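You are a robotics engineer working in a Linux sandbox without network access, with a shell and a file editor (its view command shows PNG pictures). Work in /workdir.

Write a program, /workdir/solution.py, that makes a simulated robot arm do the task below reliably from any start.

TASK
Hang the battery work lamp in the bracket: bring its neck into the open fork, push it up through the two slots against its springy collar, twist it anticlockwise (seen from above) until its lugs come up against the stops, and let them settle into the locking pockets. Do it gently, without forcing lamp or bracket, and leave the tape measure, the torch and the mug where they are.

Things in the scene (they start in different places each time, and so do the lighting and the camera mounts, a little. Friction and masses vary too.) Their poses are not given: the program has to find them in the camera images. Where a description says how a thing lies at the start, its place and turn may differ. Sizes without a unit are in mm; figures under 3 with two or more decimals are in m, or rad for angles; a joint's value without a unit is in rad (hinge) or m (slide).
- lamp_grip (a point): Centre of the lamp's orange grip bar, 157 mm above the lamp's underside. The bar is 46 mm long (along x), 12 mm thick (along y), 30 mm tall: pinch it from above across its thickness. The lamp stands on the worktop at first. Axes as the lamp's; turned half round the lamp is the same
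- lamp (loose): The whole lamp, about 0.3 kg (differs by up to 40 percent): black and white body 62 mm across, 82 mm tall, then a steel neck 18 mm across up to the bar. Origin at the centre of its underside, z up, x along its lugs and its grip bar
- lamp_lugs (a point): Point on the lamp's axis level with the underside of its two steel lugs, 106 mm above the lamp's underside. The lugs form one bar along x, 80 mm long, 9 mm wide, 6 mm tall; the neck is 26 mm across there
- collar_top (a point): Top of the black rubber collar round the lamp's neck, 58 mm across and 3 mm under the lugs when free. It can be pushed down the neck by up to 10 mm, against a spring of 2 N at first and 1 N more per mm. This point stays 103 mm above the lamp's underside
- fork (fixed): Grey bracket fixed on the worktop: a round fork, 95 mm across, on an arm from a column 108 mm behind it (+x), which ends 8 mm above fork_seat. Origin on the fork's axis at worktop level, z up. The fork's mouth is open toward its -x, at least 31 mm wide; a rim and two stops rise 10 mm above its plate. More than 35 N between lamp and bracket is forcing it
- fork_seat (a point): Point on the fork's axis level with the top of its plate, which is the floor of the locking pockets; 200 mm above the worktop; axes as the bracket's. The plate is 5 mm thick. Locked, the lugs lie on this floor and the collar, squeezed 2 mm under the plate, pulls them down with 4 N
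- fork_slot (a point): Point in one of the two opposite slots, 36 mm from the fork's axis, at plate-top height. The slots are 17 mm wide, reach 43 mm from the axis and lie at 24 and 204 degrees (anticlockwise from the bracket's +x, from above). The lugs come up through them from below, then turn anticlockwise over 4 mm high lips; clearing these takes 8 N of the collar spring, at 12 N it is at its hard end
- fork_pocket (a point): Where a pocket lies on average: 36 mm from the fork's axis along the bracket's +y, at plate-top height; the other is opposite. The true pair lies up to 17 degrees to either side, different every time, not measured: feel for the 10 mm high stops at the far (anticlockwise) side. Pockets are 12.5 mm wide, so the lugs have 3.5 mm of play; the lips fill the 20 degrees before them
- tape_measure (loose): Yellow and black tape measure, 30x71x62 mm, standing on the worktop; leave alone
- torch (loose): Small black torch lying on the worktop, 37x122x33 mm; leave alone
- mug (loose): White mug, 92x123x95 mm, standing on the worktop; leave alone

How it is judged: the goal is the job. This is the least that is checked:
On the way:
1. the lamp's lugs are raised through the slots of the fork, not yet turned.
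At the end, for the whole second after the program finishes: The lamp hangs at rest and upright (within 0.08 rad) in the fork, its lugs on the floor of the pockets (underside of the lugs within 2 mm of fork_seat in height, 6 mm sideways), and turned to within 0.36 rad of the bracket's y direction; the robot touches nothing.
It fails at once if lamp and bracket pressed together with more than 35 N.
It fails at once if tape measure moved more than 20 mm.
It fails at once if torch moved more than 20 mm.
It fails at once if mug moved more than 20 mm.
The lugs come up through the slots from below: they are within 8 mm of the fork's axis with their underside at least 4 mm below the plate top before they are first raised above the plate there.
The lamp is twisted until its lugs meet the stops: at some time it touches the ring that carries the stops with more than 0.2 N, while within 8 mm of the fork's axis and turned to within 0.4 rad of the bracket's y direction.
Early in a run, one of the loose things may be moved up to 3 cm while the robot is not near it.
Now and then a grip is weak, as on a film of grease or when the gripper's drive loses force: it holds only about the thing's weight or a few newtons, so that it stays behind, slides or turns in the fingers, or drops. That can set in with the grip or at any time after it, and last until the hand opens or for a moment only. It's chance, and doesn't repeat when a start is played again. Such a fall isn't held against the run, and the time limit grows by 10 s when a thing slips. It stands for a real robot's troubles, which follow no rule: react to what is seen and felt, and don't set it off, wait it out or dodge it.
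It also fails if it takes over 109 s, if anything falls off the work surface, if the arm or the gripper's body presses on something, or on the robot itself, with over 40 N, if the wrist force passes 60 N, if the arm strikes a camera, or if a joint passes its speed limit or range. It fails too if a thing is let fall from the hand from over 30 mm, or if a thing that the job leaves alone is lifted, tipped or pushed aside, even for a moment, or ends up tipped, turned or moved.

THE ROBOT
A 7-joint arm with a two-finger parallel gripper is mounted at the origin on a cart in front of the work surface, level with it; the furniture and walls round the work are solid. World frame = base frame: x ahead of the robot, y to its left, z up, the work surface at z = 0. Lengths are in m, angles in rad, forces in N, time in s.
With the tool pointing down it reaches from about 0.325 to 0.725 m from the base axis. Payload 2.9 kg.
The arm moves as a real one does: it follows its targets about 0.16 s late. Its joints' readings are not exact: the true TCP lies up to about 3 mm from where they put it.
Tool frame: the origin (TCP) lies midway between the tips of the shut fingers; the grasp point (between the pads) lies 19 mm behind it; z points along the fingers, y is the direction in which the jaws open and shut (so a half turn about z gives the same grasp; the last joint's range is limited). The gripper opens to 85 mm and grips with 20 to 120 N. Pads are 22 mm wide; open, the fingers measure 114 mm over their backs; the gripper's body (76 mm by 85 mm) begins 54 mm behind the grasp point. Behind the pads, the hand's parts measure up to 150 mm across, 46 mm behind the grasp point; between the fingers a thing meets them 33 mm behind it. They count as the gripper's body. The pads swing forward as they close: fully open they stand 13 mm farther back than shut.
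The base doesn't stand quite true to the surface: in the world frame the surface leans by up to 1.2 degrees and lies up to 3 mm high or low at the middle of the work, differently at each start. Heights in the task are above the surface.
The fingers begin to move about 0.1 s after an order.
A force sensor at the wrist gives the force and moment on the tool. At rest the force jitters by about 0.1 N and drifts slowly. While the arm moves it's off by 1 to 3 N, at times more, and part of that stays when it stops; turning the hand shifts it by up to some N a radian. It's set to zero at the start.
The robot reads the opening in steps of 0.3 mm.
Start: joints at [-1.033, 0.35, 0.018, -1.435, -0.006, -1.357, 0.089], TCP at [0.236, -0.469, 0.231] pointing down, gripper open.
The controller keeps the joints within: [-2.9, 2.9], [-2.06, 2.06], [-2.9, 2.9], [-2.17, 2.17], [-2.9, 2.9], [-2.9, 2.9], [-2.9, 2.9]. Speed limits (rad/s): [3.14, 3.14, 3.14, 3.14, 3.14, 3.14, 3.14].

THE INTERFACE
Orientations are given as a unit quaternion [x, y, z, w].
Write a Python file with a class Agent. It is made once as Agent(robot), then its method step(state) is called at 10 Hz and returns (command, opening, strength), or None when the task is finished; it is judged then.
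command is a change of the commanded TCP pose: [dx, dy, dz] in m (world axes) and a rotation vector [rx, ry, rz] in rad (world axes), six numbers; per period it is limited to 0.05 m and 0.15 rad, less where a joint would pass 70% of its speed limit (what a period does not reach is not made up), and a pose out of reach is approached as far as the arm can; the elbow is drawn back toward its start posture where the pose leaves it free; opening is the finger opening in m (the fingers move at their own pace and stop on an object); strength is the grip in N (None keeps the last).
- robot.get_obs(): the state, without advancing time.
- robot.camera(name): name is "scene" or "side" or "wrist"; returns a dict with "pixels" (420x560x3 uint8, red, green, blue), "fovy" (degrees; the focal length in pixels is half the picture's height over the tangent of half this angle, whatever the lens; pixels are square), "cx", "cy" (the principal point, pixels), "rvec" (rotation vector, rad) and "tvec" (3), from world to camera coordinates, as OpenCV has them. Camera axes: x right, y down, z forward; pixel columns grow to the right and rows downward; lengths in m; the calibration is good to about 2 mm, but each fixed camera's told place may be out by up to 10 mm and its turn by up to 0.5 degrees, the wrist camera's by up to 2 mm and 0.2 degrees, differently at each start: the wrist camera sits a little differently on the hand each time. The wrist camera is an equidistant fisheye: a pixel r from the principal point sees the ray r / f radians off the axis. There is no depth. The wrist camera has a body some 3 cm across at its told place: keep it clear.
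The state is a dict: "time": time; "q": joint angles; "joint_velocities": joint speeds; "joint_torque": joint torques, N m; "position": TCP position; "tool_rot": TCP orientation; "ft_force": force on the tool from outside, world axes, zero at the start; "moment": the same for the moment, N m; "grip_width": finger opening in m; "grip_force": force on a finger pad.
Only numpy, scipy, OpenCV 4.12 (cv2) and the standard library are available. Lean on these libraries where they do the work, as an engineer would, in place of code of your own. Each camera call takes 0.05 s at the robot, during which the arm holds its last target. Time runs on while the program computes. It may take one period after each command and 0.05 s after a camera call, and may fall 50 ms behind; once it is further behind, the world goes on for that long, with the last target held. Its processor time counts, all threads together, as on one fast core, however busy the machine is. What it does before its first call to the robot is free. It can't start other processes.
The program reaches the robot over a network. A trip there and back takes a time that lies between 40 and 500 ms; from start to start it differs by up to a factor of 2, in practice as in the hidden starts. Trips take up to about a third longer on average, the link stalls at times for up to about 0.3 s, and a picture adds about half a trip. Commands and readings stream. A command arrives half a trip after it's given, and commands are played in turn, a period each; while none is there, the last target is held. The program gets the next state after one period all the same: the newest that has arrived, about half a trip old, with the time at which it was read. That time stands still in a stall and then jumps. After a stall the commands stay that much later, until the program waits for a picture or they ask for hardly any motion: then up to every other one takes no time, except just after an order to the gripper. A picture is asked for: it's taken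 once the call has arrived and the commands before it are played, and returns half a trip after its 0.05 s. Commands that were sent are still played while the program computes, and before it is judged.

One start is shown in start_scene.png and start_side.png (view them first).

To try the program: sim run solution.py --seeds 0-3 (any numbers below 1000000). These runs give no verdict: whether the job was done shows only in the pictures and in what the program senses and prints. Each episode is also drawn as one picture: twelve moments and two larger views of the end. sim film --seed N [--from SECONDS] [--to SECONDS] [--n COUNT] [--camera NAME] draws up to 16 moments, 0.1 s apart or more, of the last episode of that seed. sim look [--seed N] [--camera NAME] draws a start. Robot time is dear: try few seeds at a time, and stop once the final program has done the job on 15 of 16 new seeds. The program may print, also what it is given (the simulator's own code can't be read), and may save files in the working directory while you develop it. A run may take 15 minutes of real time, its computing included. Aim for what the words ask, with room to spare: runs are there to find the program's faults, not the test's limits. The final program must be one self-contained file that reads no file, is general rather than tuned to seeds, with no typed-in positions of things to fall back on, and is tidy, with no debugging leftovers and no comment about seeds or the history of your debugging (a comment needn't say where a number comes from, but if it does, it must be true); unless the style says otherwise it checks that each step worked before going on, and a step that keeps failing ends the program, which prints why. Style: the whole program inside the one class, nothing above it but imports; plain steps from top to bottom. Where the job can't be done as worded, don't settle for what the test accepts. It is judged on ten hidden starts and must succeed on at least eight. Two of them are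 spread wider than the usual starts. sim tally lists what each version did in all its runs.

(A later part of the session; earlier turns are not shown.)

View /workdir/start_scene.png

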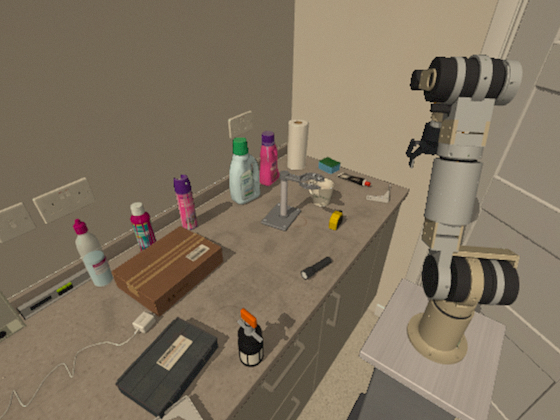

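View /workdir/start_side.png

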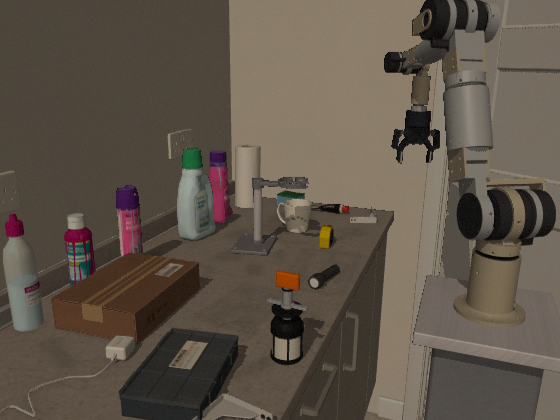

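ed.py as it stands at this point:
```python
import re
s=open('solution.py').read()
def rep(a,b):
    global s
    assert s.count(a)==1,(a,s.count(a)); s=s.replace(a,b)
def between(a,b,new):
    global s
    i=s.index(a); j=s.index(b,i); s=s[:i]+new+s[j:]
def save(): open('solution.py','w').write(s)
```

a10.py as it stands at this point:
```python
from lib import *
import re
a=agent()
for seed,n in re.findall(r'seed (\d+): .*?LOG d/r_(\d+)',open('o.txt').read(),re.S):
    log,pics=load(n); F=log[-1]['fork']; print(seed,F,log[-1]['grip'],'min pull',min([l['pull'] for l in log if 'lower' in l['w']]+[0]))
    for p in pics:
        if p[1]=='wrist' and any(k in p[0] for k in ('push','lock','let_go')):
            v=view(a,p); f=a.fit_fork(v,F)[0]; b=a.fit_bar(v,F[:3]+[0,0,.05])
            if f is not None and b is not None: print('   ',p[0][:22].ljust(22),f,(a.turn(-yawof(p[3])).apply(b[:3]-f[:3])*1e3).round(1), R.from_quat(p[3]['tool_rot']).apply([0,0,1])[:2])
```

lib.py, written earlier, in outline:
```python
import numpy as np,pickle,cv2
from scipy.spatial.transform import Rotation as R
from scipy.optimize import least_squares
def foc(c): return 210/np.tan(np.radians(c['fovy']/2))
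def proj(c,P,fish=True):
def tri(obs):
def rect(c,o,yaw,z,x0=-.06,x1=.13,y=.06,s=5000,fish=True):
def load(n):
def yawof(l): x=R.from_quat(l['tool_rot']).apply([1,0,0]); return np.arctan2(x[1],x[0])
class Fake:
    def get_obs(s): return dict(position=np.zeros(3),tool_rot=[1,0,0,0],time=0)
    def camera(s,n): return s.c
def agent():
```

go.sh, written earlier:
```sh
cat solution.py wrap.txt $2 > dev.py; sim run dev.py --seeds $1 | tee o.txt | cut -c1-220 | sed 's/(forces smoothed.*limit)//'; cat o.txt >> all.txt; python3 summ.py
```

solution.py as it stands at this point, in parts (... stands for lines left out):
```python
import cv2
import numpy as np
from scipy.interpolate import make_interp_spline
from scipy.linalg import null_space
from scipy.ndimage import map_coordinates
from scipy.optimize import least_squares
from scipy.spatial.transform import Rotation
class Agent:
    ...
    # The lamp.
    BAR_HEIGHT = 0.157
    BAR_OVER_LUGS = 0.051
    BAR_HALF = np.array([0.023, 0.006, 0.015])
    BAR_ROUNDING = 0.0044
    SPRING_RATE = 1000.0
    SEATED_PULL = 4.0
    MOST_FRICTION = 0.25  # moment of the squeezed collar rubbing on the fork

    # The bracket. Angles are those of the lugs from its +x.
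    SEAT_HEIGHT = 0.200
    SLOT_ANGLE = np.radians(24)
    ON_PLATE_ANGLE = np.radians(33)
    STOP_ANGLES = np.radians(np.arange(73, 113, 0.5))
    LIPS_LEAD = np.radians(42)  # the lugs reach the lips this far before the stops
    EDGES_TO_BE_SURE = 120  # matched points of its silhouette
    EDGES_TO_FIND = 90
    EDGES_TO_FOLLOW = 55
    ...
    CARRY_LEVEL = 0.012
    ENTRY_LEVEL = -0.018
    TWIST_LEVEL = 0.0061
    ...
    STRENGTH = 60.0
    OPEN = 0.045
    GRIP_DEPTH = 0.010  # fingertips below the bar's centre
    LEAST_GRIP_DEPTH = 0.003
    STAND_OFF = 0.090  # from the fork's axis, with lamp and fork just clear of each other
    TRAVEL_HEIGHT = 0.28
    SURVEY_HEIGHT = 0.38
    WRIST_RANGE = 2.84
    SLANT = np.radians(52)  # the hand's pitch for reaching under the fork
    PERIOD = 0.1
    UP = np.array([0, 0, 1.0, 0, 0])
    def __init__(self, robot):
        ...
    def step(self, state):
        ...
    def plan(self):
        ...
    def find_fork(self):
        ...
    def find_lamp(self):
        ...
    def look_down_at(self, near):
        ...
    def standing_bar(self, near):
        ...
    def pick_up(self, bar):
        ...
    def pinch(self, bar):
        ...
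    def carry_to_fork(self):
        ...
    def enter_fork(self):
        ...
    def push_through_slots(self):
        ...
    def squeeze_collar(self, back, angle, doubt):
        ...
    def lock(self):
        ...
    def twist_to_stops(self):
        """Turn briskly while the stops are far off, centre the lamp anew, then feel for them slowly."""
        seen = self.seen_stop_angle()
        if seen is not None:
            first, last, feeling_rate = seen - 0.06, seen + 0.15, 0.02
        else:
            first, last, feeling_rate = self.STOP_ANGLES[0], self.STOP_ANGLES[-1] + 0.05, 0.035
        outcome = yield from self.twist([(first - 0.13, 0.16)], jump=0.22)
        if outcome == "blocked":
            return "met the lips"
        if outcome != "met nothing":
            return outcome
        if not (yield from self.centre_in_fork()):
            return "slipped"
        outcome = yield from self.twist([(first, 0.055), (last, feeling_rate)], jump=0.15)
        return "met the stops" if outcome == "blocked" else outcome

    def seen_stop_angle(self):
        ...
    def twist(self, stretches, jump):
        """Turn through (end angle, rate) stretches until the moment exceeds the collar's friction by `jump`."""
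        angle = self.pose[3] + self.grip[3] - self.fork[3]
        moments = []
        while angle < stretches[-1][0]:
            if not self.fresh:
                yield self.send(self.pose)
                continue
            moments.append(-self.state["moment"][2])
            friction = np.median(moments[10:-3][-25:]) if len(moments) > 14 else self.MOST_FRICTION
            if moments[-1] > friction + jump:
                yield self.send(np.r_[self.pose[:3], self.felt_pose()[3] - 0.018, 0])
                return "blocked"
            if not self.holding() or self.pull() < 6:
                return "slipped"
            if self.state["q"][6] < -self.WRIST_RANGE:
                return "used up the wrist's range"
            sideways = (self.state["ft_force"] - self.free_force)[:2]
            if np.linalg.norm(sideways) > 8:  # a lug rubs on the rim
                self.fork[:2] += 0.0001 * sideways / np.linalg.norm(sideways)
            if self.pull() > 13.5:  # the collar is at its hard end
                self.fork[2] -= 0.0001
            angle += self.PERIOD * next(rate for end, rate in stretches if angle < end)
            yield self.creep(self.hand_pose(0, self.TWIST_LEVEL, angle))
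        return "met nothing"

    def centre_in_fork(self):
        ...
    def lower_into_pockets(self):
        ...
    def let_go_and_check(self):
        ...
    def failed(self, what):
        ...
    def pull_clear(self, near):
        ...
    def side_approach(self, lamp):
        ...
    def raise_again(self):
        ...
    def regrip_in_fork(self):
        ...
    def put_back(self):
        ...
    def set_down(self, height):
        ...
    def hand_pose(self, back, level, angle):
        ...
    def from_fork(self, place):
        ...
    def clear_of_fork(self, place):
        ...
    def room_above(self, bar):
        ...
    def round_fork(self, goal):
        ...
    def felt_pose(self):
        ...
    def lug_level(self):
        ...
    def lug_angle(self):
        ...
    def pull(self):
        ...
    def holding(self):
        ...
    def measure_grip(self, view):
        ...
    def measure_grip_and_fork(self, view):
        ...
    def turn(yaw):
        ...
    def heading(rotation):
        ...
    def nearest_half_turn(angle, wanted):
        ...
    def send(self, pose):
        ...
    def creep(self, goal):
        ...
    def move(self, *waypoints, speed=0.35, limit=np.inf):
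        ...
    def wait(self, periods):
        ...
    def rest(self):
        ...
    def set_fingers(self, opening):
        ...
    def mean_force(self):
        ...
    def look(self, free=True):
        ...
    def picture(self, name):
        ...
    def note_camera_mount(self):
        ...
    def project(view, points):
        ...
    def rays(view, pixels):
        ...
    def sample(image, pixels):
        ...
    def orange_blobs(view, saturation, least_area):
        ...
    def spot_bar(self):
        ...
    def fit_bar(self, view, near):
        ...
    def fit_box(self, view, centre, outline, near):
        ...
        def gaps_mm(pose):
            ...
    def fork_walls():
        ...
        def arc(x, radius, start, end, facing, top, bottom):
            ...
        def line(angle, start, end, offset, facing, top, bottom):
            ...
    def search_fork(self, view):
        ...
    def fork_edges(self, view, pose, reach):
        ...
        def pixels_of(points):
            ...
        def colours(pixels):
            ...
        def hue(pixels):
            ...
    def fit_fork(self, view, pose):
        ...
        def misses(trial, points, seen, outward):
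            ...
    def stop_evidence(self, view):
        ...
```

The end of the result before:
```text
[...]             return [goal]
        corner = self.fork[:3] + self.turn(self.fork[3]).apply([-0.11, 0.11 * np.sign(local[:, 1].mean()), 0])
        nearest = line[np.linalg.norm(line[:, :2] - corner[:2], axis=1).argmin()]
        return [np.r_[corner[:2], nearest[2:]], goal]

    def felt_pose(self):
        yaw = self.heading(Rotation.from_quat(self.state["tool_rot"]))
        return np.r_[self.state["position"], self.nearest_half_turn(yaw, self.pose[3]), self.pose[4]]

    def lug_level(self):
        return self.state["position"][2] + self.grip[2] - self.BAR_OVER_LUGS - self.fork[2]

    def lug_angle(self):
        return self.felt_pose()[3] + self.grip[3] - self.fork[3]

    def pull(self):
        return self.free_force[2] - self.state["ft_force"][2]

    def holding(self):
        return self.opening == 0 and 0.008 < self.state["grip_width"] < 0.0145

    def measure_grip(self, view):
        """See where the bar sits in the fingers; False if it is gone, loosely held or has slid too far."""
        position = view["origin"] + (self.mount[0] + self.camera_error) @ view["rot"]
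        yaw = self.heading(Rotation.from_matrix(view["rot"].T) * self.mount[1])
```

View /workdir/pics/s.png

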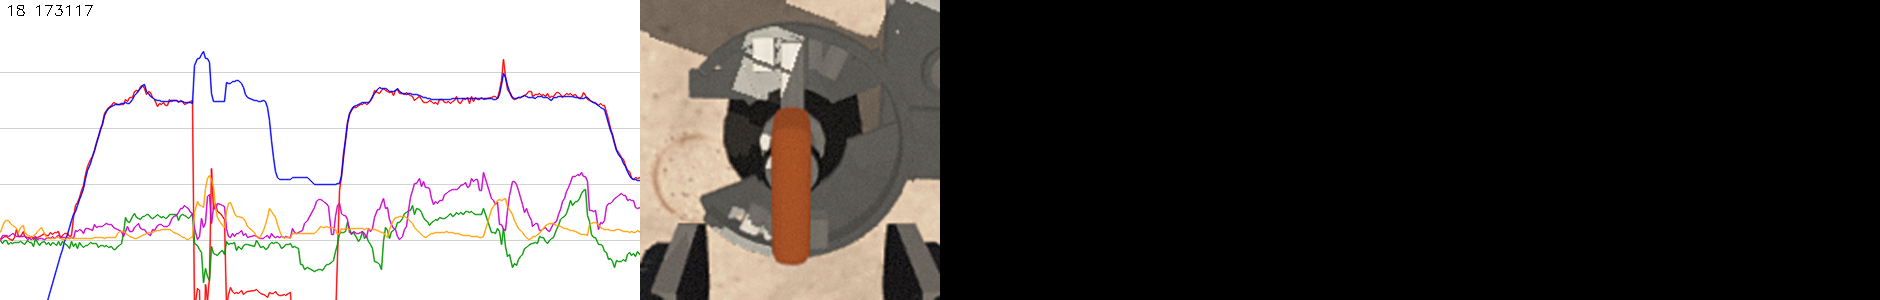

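```bash
cd /workdir; python3 - <<'E'
from ed import *
rep('MOST_FRICTION = 0.25  # moment of the squeezed collar rubbing on the fork','COLLAR_FRICTION = 0.2  # moment that the squeezed collar may cause by rubbing on the fork')
rep('''            moments.append(-self.state["moment"][2])
            friction = np.median(moments[10:-3][-25:]) if len(moments) > 14 else self.MOST_FRICTION
            if moments[-1] > friction + jump:''','''            moments.append(-self.state["moment"][2])
            if moments[-1] > max(np.median(moments[-30:]), self.COLLAR_FRICTION) + jump:''')
rep('moments = []','moments = [0.0] * 30')
rep('jump=0.15','jump=0.13'); rep('jump=0.22','jump=0.18'); rep('seen + 0.15, 0.02','seen + 0.15, 0.018'); rep('+ 0.05, 0.035','+ 0.05, 0.025')
save()
E
cat >> wrap.txt <<'E'
    def seen_stop_angle(s):
        r = super().seen_stop_angle(); print('  seen', r and round(np.degrees(r), 1)); return r
E
md5sum solution.py; bash go.sh 20-27 | grep -v -e ' fork \[.*None' -e drawn; python3 a10.py | grep -v -e push_ -e twist_
```

View /workdir/pics/s.png

```text
c446228355ca889ce93277b86f617666  solution.py
seed 20: ran (47.73 s, 0.19 s of it while the program computed)
  peaks : {'wrist_N': 14.31, 'joint_speed': 0.28}
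  printed:
    LOG d/r_898460.pkl
      7.4 bar [ 0.4642  0.2502  0.1537 -0.2594]
      9.1 bar [ 0.4654  0.2503  0.1541 -0.2542]
      seen 78.0
      46.3 bar [ 0.5518 -0.1766  0.2527  1.2787]
    The lamp hangs locked in the bracket.
seed 21: ran (55.45 s, 0.46 s of it while the program computed)
  peaks : {'wrist_N': 14.59, 'joint_speed': 0.39}
  printed:
    LOG d/r_607944.pkl
      9.3 bar [0.4917 0.2212 0.1519 0.475 ]
      11.5 bar [0.493  0.2219 0.1556 0.4943]
      seen 107.0
      39.7 fork [ 0.5816 -0.1127  0.1981  0.1025] 63 grip [ 0.0011 -0.0004  0.0119  0.0014]
      54.0 bar [ 0.5828 -0.1121  0.2514 -1.1778]
    The lamp hangs locked in the bracket.
seed 22: ran (63.25 s, 0.11 s of it while the program computed)
  peaks : {'wrist_N': 13.66, 'joint_speed': 0.23}
  printed:
    LOG d/r_216216.pkl
      6.7 bar [0.5281 0.1593 0.1506 0.0728]
      8.6 bar [0.5284 0.1594 0.1506 0.0757]
    13.0 s: the grip has gone weak
    13.8 s: the grip has gone weak
      18.7 bar [0.5271 0.1583 0.1485 0.0643]
      20.6 bar [0.5273 0.1587 0.1509 0.0801]
      seen 108.0
      61.8 bar [ 0.4692 -0.2014  0.2484 -1.2844]
    The lamp hangs locked in the bracket.
seed 23: ran (51.58 s, 0.47 s of it while the program computed)
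  peaks : {'wrist_N': 16.11, 'joint_speed': 0.43}
  printed:
    LOG d/r_408924.pkl
      9.8 bar [ 0.5409  0.1158  0.156  -0.1427]
      11.2 bar [ 0.5419  0.1163  0.1586 -0.1495]
      seen 104.0
      50.1 bar [ 0.6576 -0.035   0.2538 -1.2348]
    The lamp hangs locked in the bracket.
seed 24: ran (51.33 s, 0.17 s of it while the program computed)
  peaks : {'wrist_N': 15.89, 'joint_speed': 0.36}
  printed:
    LOG d/r_214921.pkl
      7.0 bar [0.575  0.2072 0.1589 0.382 ]
      9.3 bar [0.575  0.2072 0.1593 0.3858]
      seen 94.0
      49.9 bar [ 0.5684 -0.0725  0.2498 -1.4561]
    The lamp hangs locked in the bracket.
seed 25: ran (51.94 s, 0.22 s of it while the program computed)
  peaks : {'wrist_N': 15.49, 'joint_speed': 0.29}
  printed:
    LOG d/r_880927.pkl
      7.6 bar [ 0.5953  0.2722  0.1516 -0.7364]
      10.1 bar [0.5967 0.2737 0.152  2.3953]
      seen 81.0
      50.5 bar [ 0.5078 -0.1313  0.2504 -2.0597]
    The lamp hangs locked in the bracket.
seed 26: ran (51.98 s, 0.26 s of it while the program computed)
  peaks : {'wrist_N': 16.42, 'joint_speed': 0.38}
  printed:
    LOG d/r_308127.pkl
      7.5 bar [0.4401 0.2512 0.1509 2.5437]
      9.5 bar [ 0.4419  0.2532  0.1523 -0.5991]
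      seen 93.0
      50.6 bar [ 0.5972 -0.1882  0.2471  1.8322]
    The lamp hangs locked in the bracket.
seed 27: ran (71.18 s, 0.26 s of it while the program computed)
  peaks : {'wrist_N': 2.22, 'joint_speed': 0.4}
  printed:
    LOG d/r_020045.pkl
      5.7 bar [0.4646 0.0715 0.1594 0.8242]
      10.2 bar None
      14.4 bar [ 0.4649  0.0711  0.1581 -2.3225]
      15.9 bar [0.4648 0.071  0.1577 0.8208]
      20.6 bar None
      24.8 bar [ 0.4649  0.0711  0.1579 -2.3178]
      27.2 bar [ 0.4649  0.0715  0.1602 -2.3199]
      32.1 bar None
      36.4 bar [0.4651 0.0713 0.1594 0.8258]
      37.9 bar [0.4648 0.0711 0.1584 0.8227]
      42.8 bar None
      47.0 bar [0.4649 0.071  0.1583 0.8205]
      49.5 bar [ 0.4649  0.0713  0.1592 -2.3155]
      54.4 bar None
      58.6 bar [0.4649 0.071  0.1576 0.8246]
      60.1 bar [0.4648 0.071  0.1582 0.8228]
      65.0 bar None
      69.3 bar [0.465  0.0713 0.1592 0.8247]
    Giving up: the lamp is not seen standing where it can be picked up.
8 run
20 898460 maxpull 11.4 maxMz 0.36 angle 78.5 q7 -1.51
21 607944 maxpull 11.3 maxMz 0.42 angle 109.3 q7 -2.08
22 216216 maxpull 10.9 maxMz 0.46 angle 109.4 q7 -2.19
23 408924 maxpull 13.3 maxMz 0.34 angle 104.3 q7 -1.86
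24 214921 maxpull 11.8 maxMz 0.43 angle 95.8 q7 -1.73
25 880927 maxpull 10.7 maxMz 0.49 angle 82.8 q7 -1.26
26 308127 maxpull 12.0 maxMz 0.44 angle 94.8 q7 -2.06
20 [ 0.5523 -0.1775  0.2023 -0.0726] [ 0.0016 -0.      0.0094 -0.0011] min pull 0
    lock/lower_into_pocket [ 0.5528 -0.1786  0.2016 -0.0678] [-0.3  0.2 52. ] [ 0.0005 -0.0002]
    let_go_and_check/look/ [ 0.5529 -0.1783  0.2017 -0.0674] [ 0.5  0.9 51. ] [-0.0002  0.0003]
21 [ 0.5807 -0.1119  0.2017  0.0873] [ 0.0018  0.0005  0.011  -0.0002] min pull 0
    lock/lower_into_pocket [ 0.5818 -0.1122  0.1996  0.0835] [-0.8 -0.8 52.9] [ 0.0027 -0.0008]
    let_go_and_check/look/ [ 0.5817 -0.112   0.1988  0.0925] [-1.5 -1.6 52.7] [-0.0004  0.0001]
22 [ 0.4681 -0.2011  0.1977 -0.0335] [0.0021 0.     0.0109 0.0016] min pull 0
    lock/lower_into_pocket [ 0.4696 -0.2027  0.1968 -0.0303] [ 0.1 -0.3 52.4] [ 0.0016 -0.0003]
    let_go_and_check/look/ [ 0.4697 -0.2023  0.1969 -0.0265] [-1.  -0.7 51.5] [0.0001 0.0005]
23 [ 0.6581 -0.0356  0.2029  0.1001] [ 0.0017 -0.      0.0091 -0.0009] min pull 0
    lock/lower_into_pocket [ 0.6597 -0.0368  0.2026  0.0994] [-0.2  0.7 51.9] [-0.0002 -0.0003]
    let_go_and_check/look/ [ 0.6598 -0.0366  0.2023  0.1011] [ 0.6  0.8 51.5] [-0.0002  0.0001]
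24 [ 0.5692 -0.0727  0.198   0.0347] [ 0.0003 -0.0007  0.0114  0.0013] min pull 0
    lock/lower_into_pocket [ 0.5679 -0.0723  0.1971  0.0468] [-0.3  0.  52.4] [ 0.0018 -0.0004]
    let_go_and_check/look/ [ 0.5681 -0.0719  0.197   0.0455] [-0.2  1.1 52.7] [-0.0002  0.0004]
25 [ 0.5064 -0.1308  0.1993 -0.3535] [ 0.002  -0.0001  0.0103  0.0019] min pull 0
    lock/lower_into_pocket [ 0.5048 -0.1322  0.1985 -0.3475] [ 0.  -0.3 52.3] [ 0.0011 -0.0005]
    let_go_and_check/look/ [ 0.5049 -0.1317  0.199  -0.346 ] [-0.2 -1.5 51.4] [-0.0001  0.0009]
26 [ 0.5959 -0.1868  0.1976  0.2093] [ 0.0039 -0.0002  0.0095 -0.0044] min pull 0
    lock/lower_into_pocket [ 0.5969 -0.1898  0.1956  0.2232] [-1.7 -0.5 54. ] [ 0.0047 -0.0026]
    let_go_and_check/look/ [ 0.5968 -0.1896  0.1958  0.2168] [-1.9 -0.9 51.2] [-0.0006  0.0002]
27 [ 0.5343 -0.0299  0.2027  0.2993] None min pull 0
```

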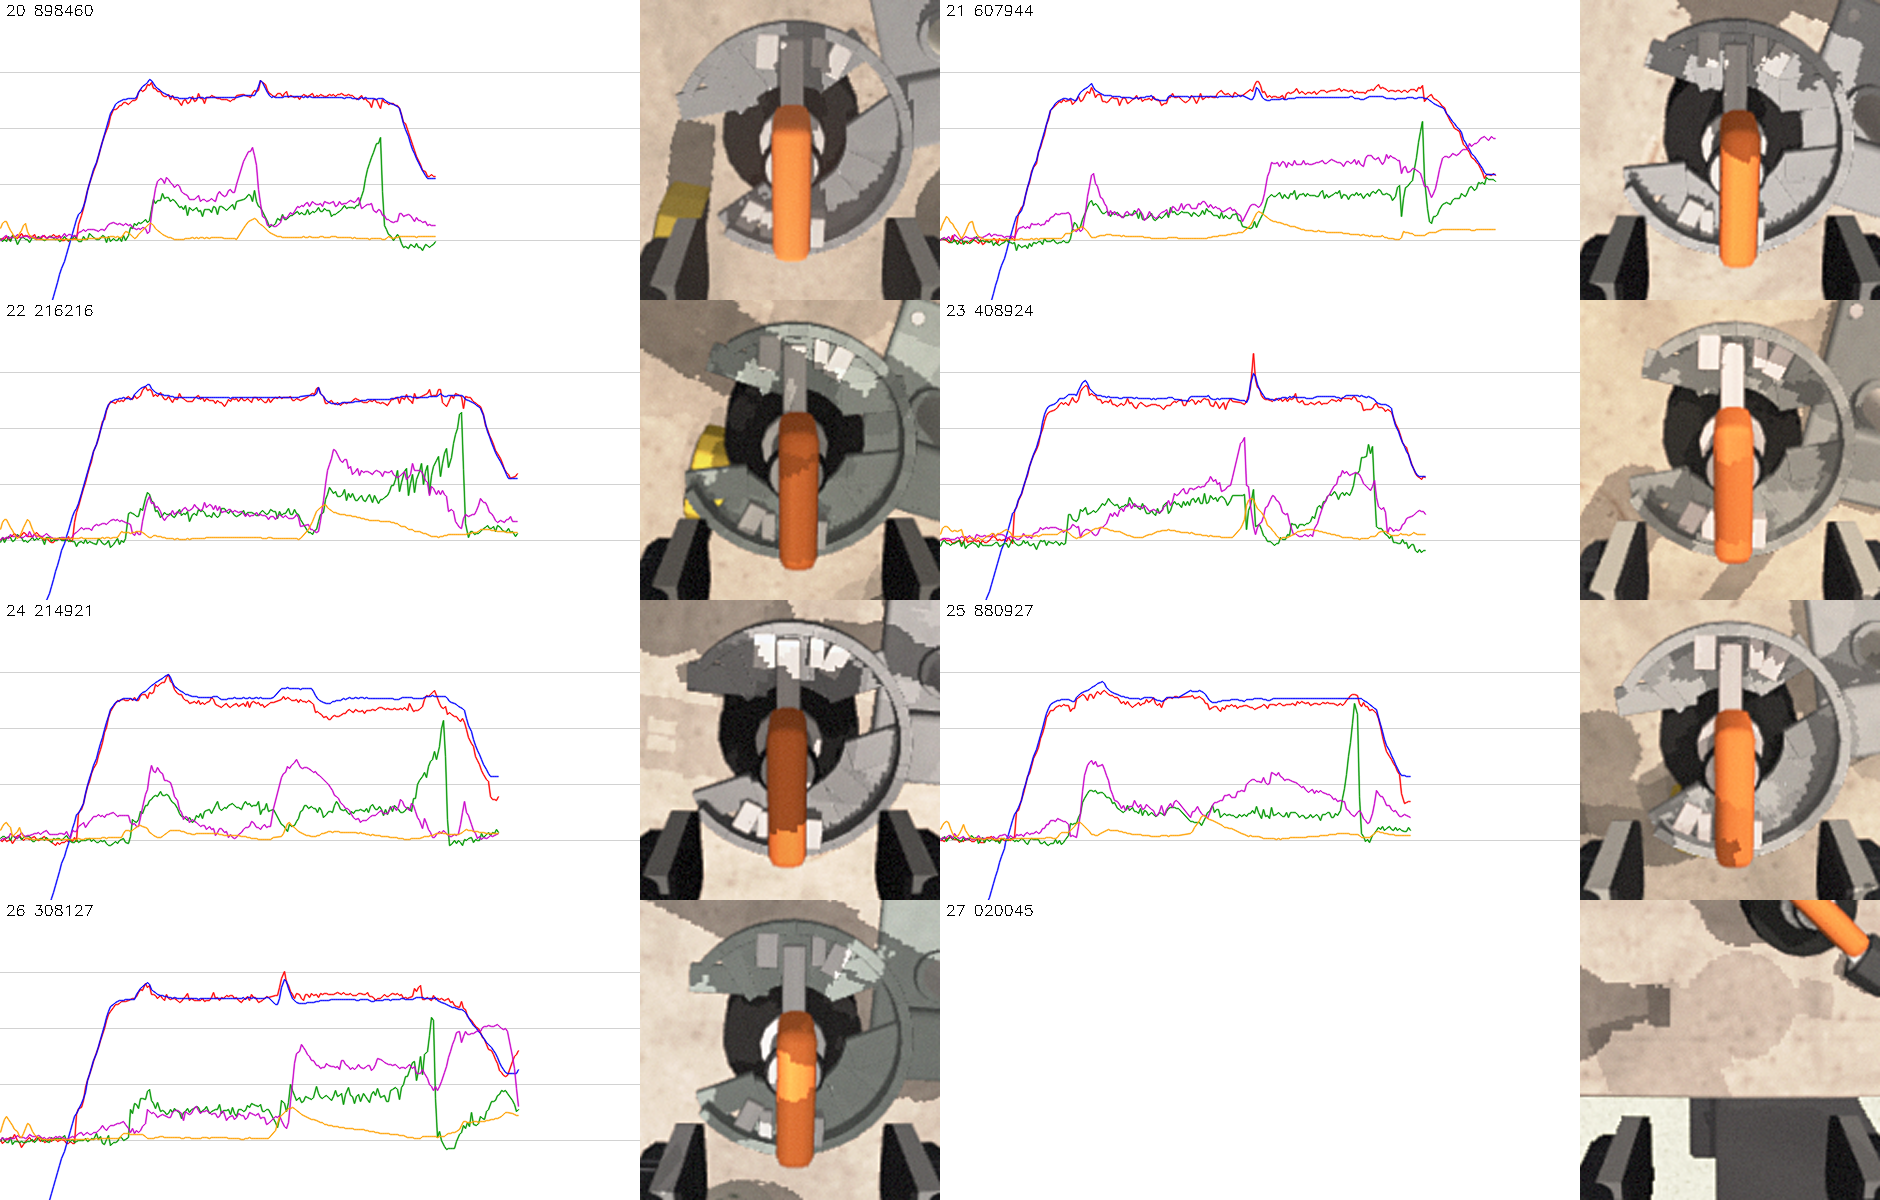

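```bash
cd /workdir; cat > a16.py <<'E'
from lib import *
a=agent(); ims=[]
old=a.fit_box
def fb(*x): r=old(*x); print(r); return r
a.fit_box=fb
for n,near in (('020045',[.465,.071,.158]),('957616',[.617,.029,.156])):
    log,pics=load(n); p=[p for p in pics if 'pull_clear' in p[0]][0]; print(a.fit_bar(view(a,p),np.array(near)),p[3]['q'],p[3]['position']); ims.append(p[2]['pixels'][...,::-1])
    print(np.abs([l['q'] for l in log if 'pull' in l['w']]).max(0))
cv2.imwrite('pics/m.png',cv2.resize(np.hstack(ims),None,fx=1.6,fy=1.6))
E
python3 a16.py
```

View /workdir/pics/m.png

```text
(np.float64(0.7310319300692751), array([0.4651, 0.0723, 0.1592, 0.2759]))
(np.float64(0.7305053156803962), array([0.4651, 0.0723, 0.1592, 0.2754]))
(np.float64(0.7144975921286434), array([0.4651, 0.0724, 0.1592, 0.2618]))
(np.float64(0.627482054537819), array([0.4674, 0.0686, 0.1584, 0.3108]))
None [ 0.9662  0.3801  0.1271 -2.0155 -0.8395 -1.3893 -0.6483] [0.3845 0.1845 0.17  ]
[1.1088 0.4061 0.2897 2.0198 0.8451 1.6103 1.1655]
(np.float64(0.1451676641138369), array([0.6176, 0.0289, 0.1555, 0.6757]))
[0.6176 0.0289 0.1555 0.6757] [ 0.7096  0.3105  0.0319 -2.1511 -1.2181 -0.9913 -0.8402] [0.5038 0.115  0.1698]
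[1.1008 0.6567 0.3174 2.1634 1.6354 1.8374 1.6551]
```

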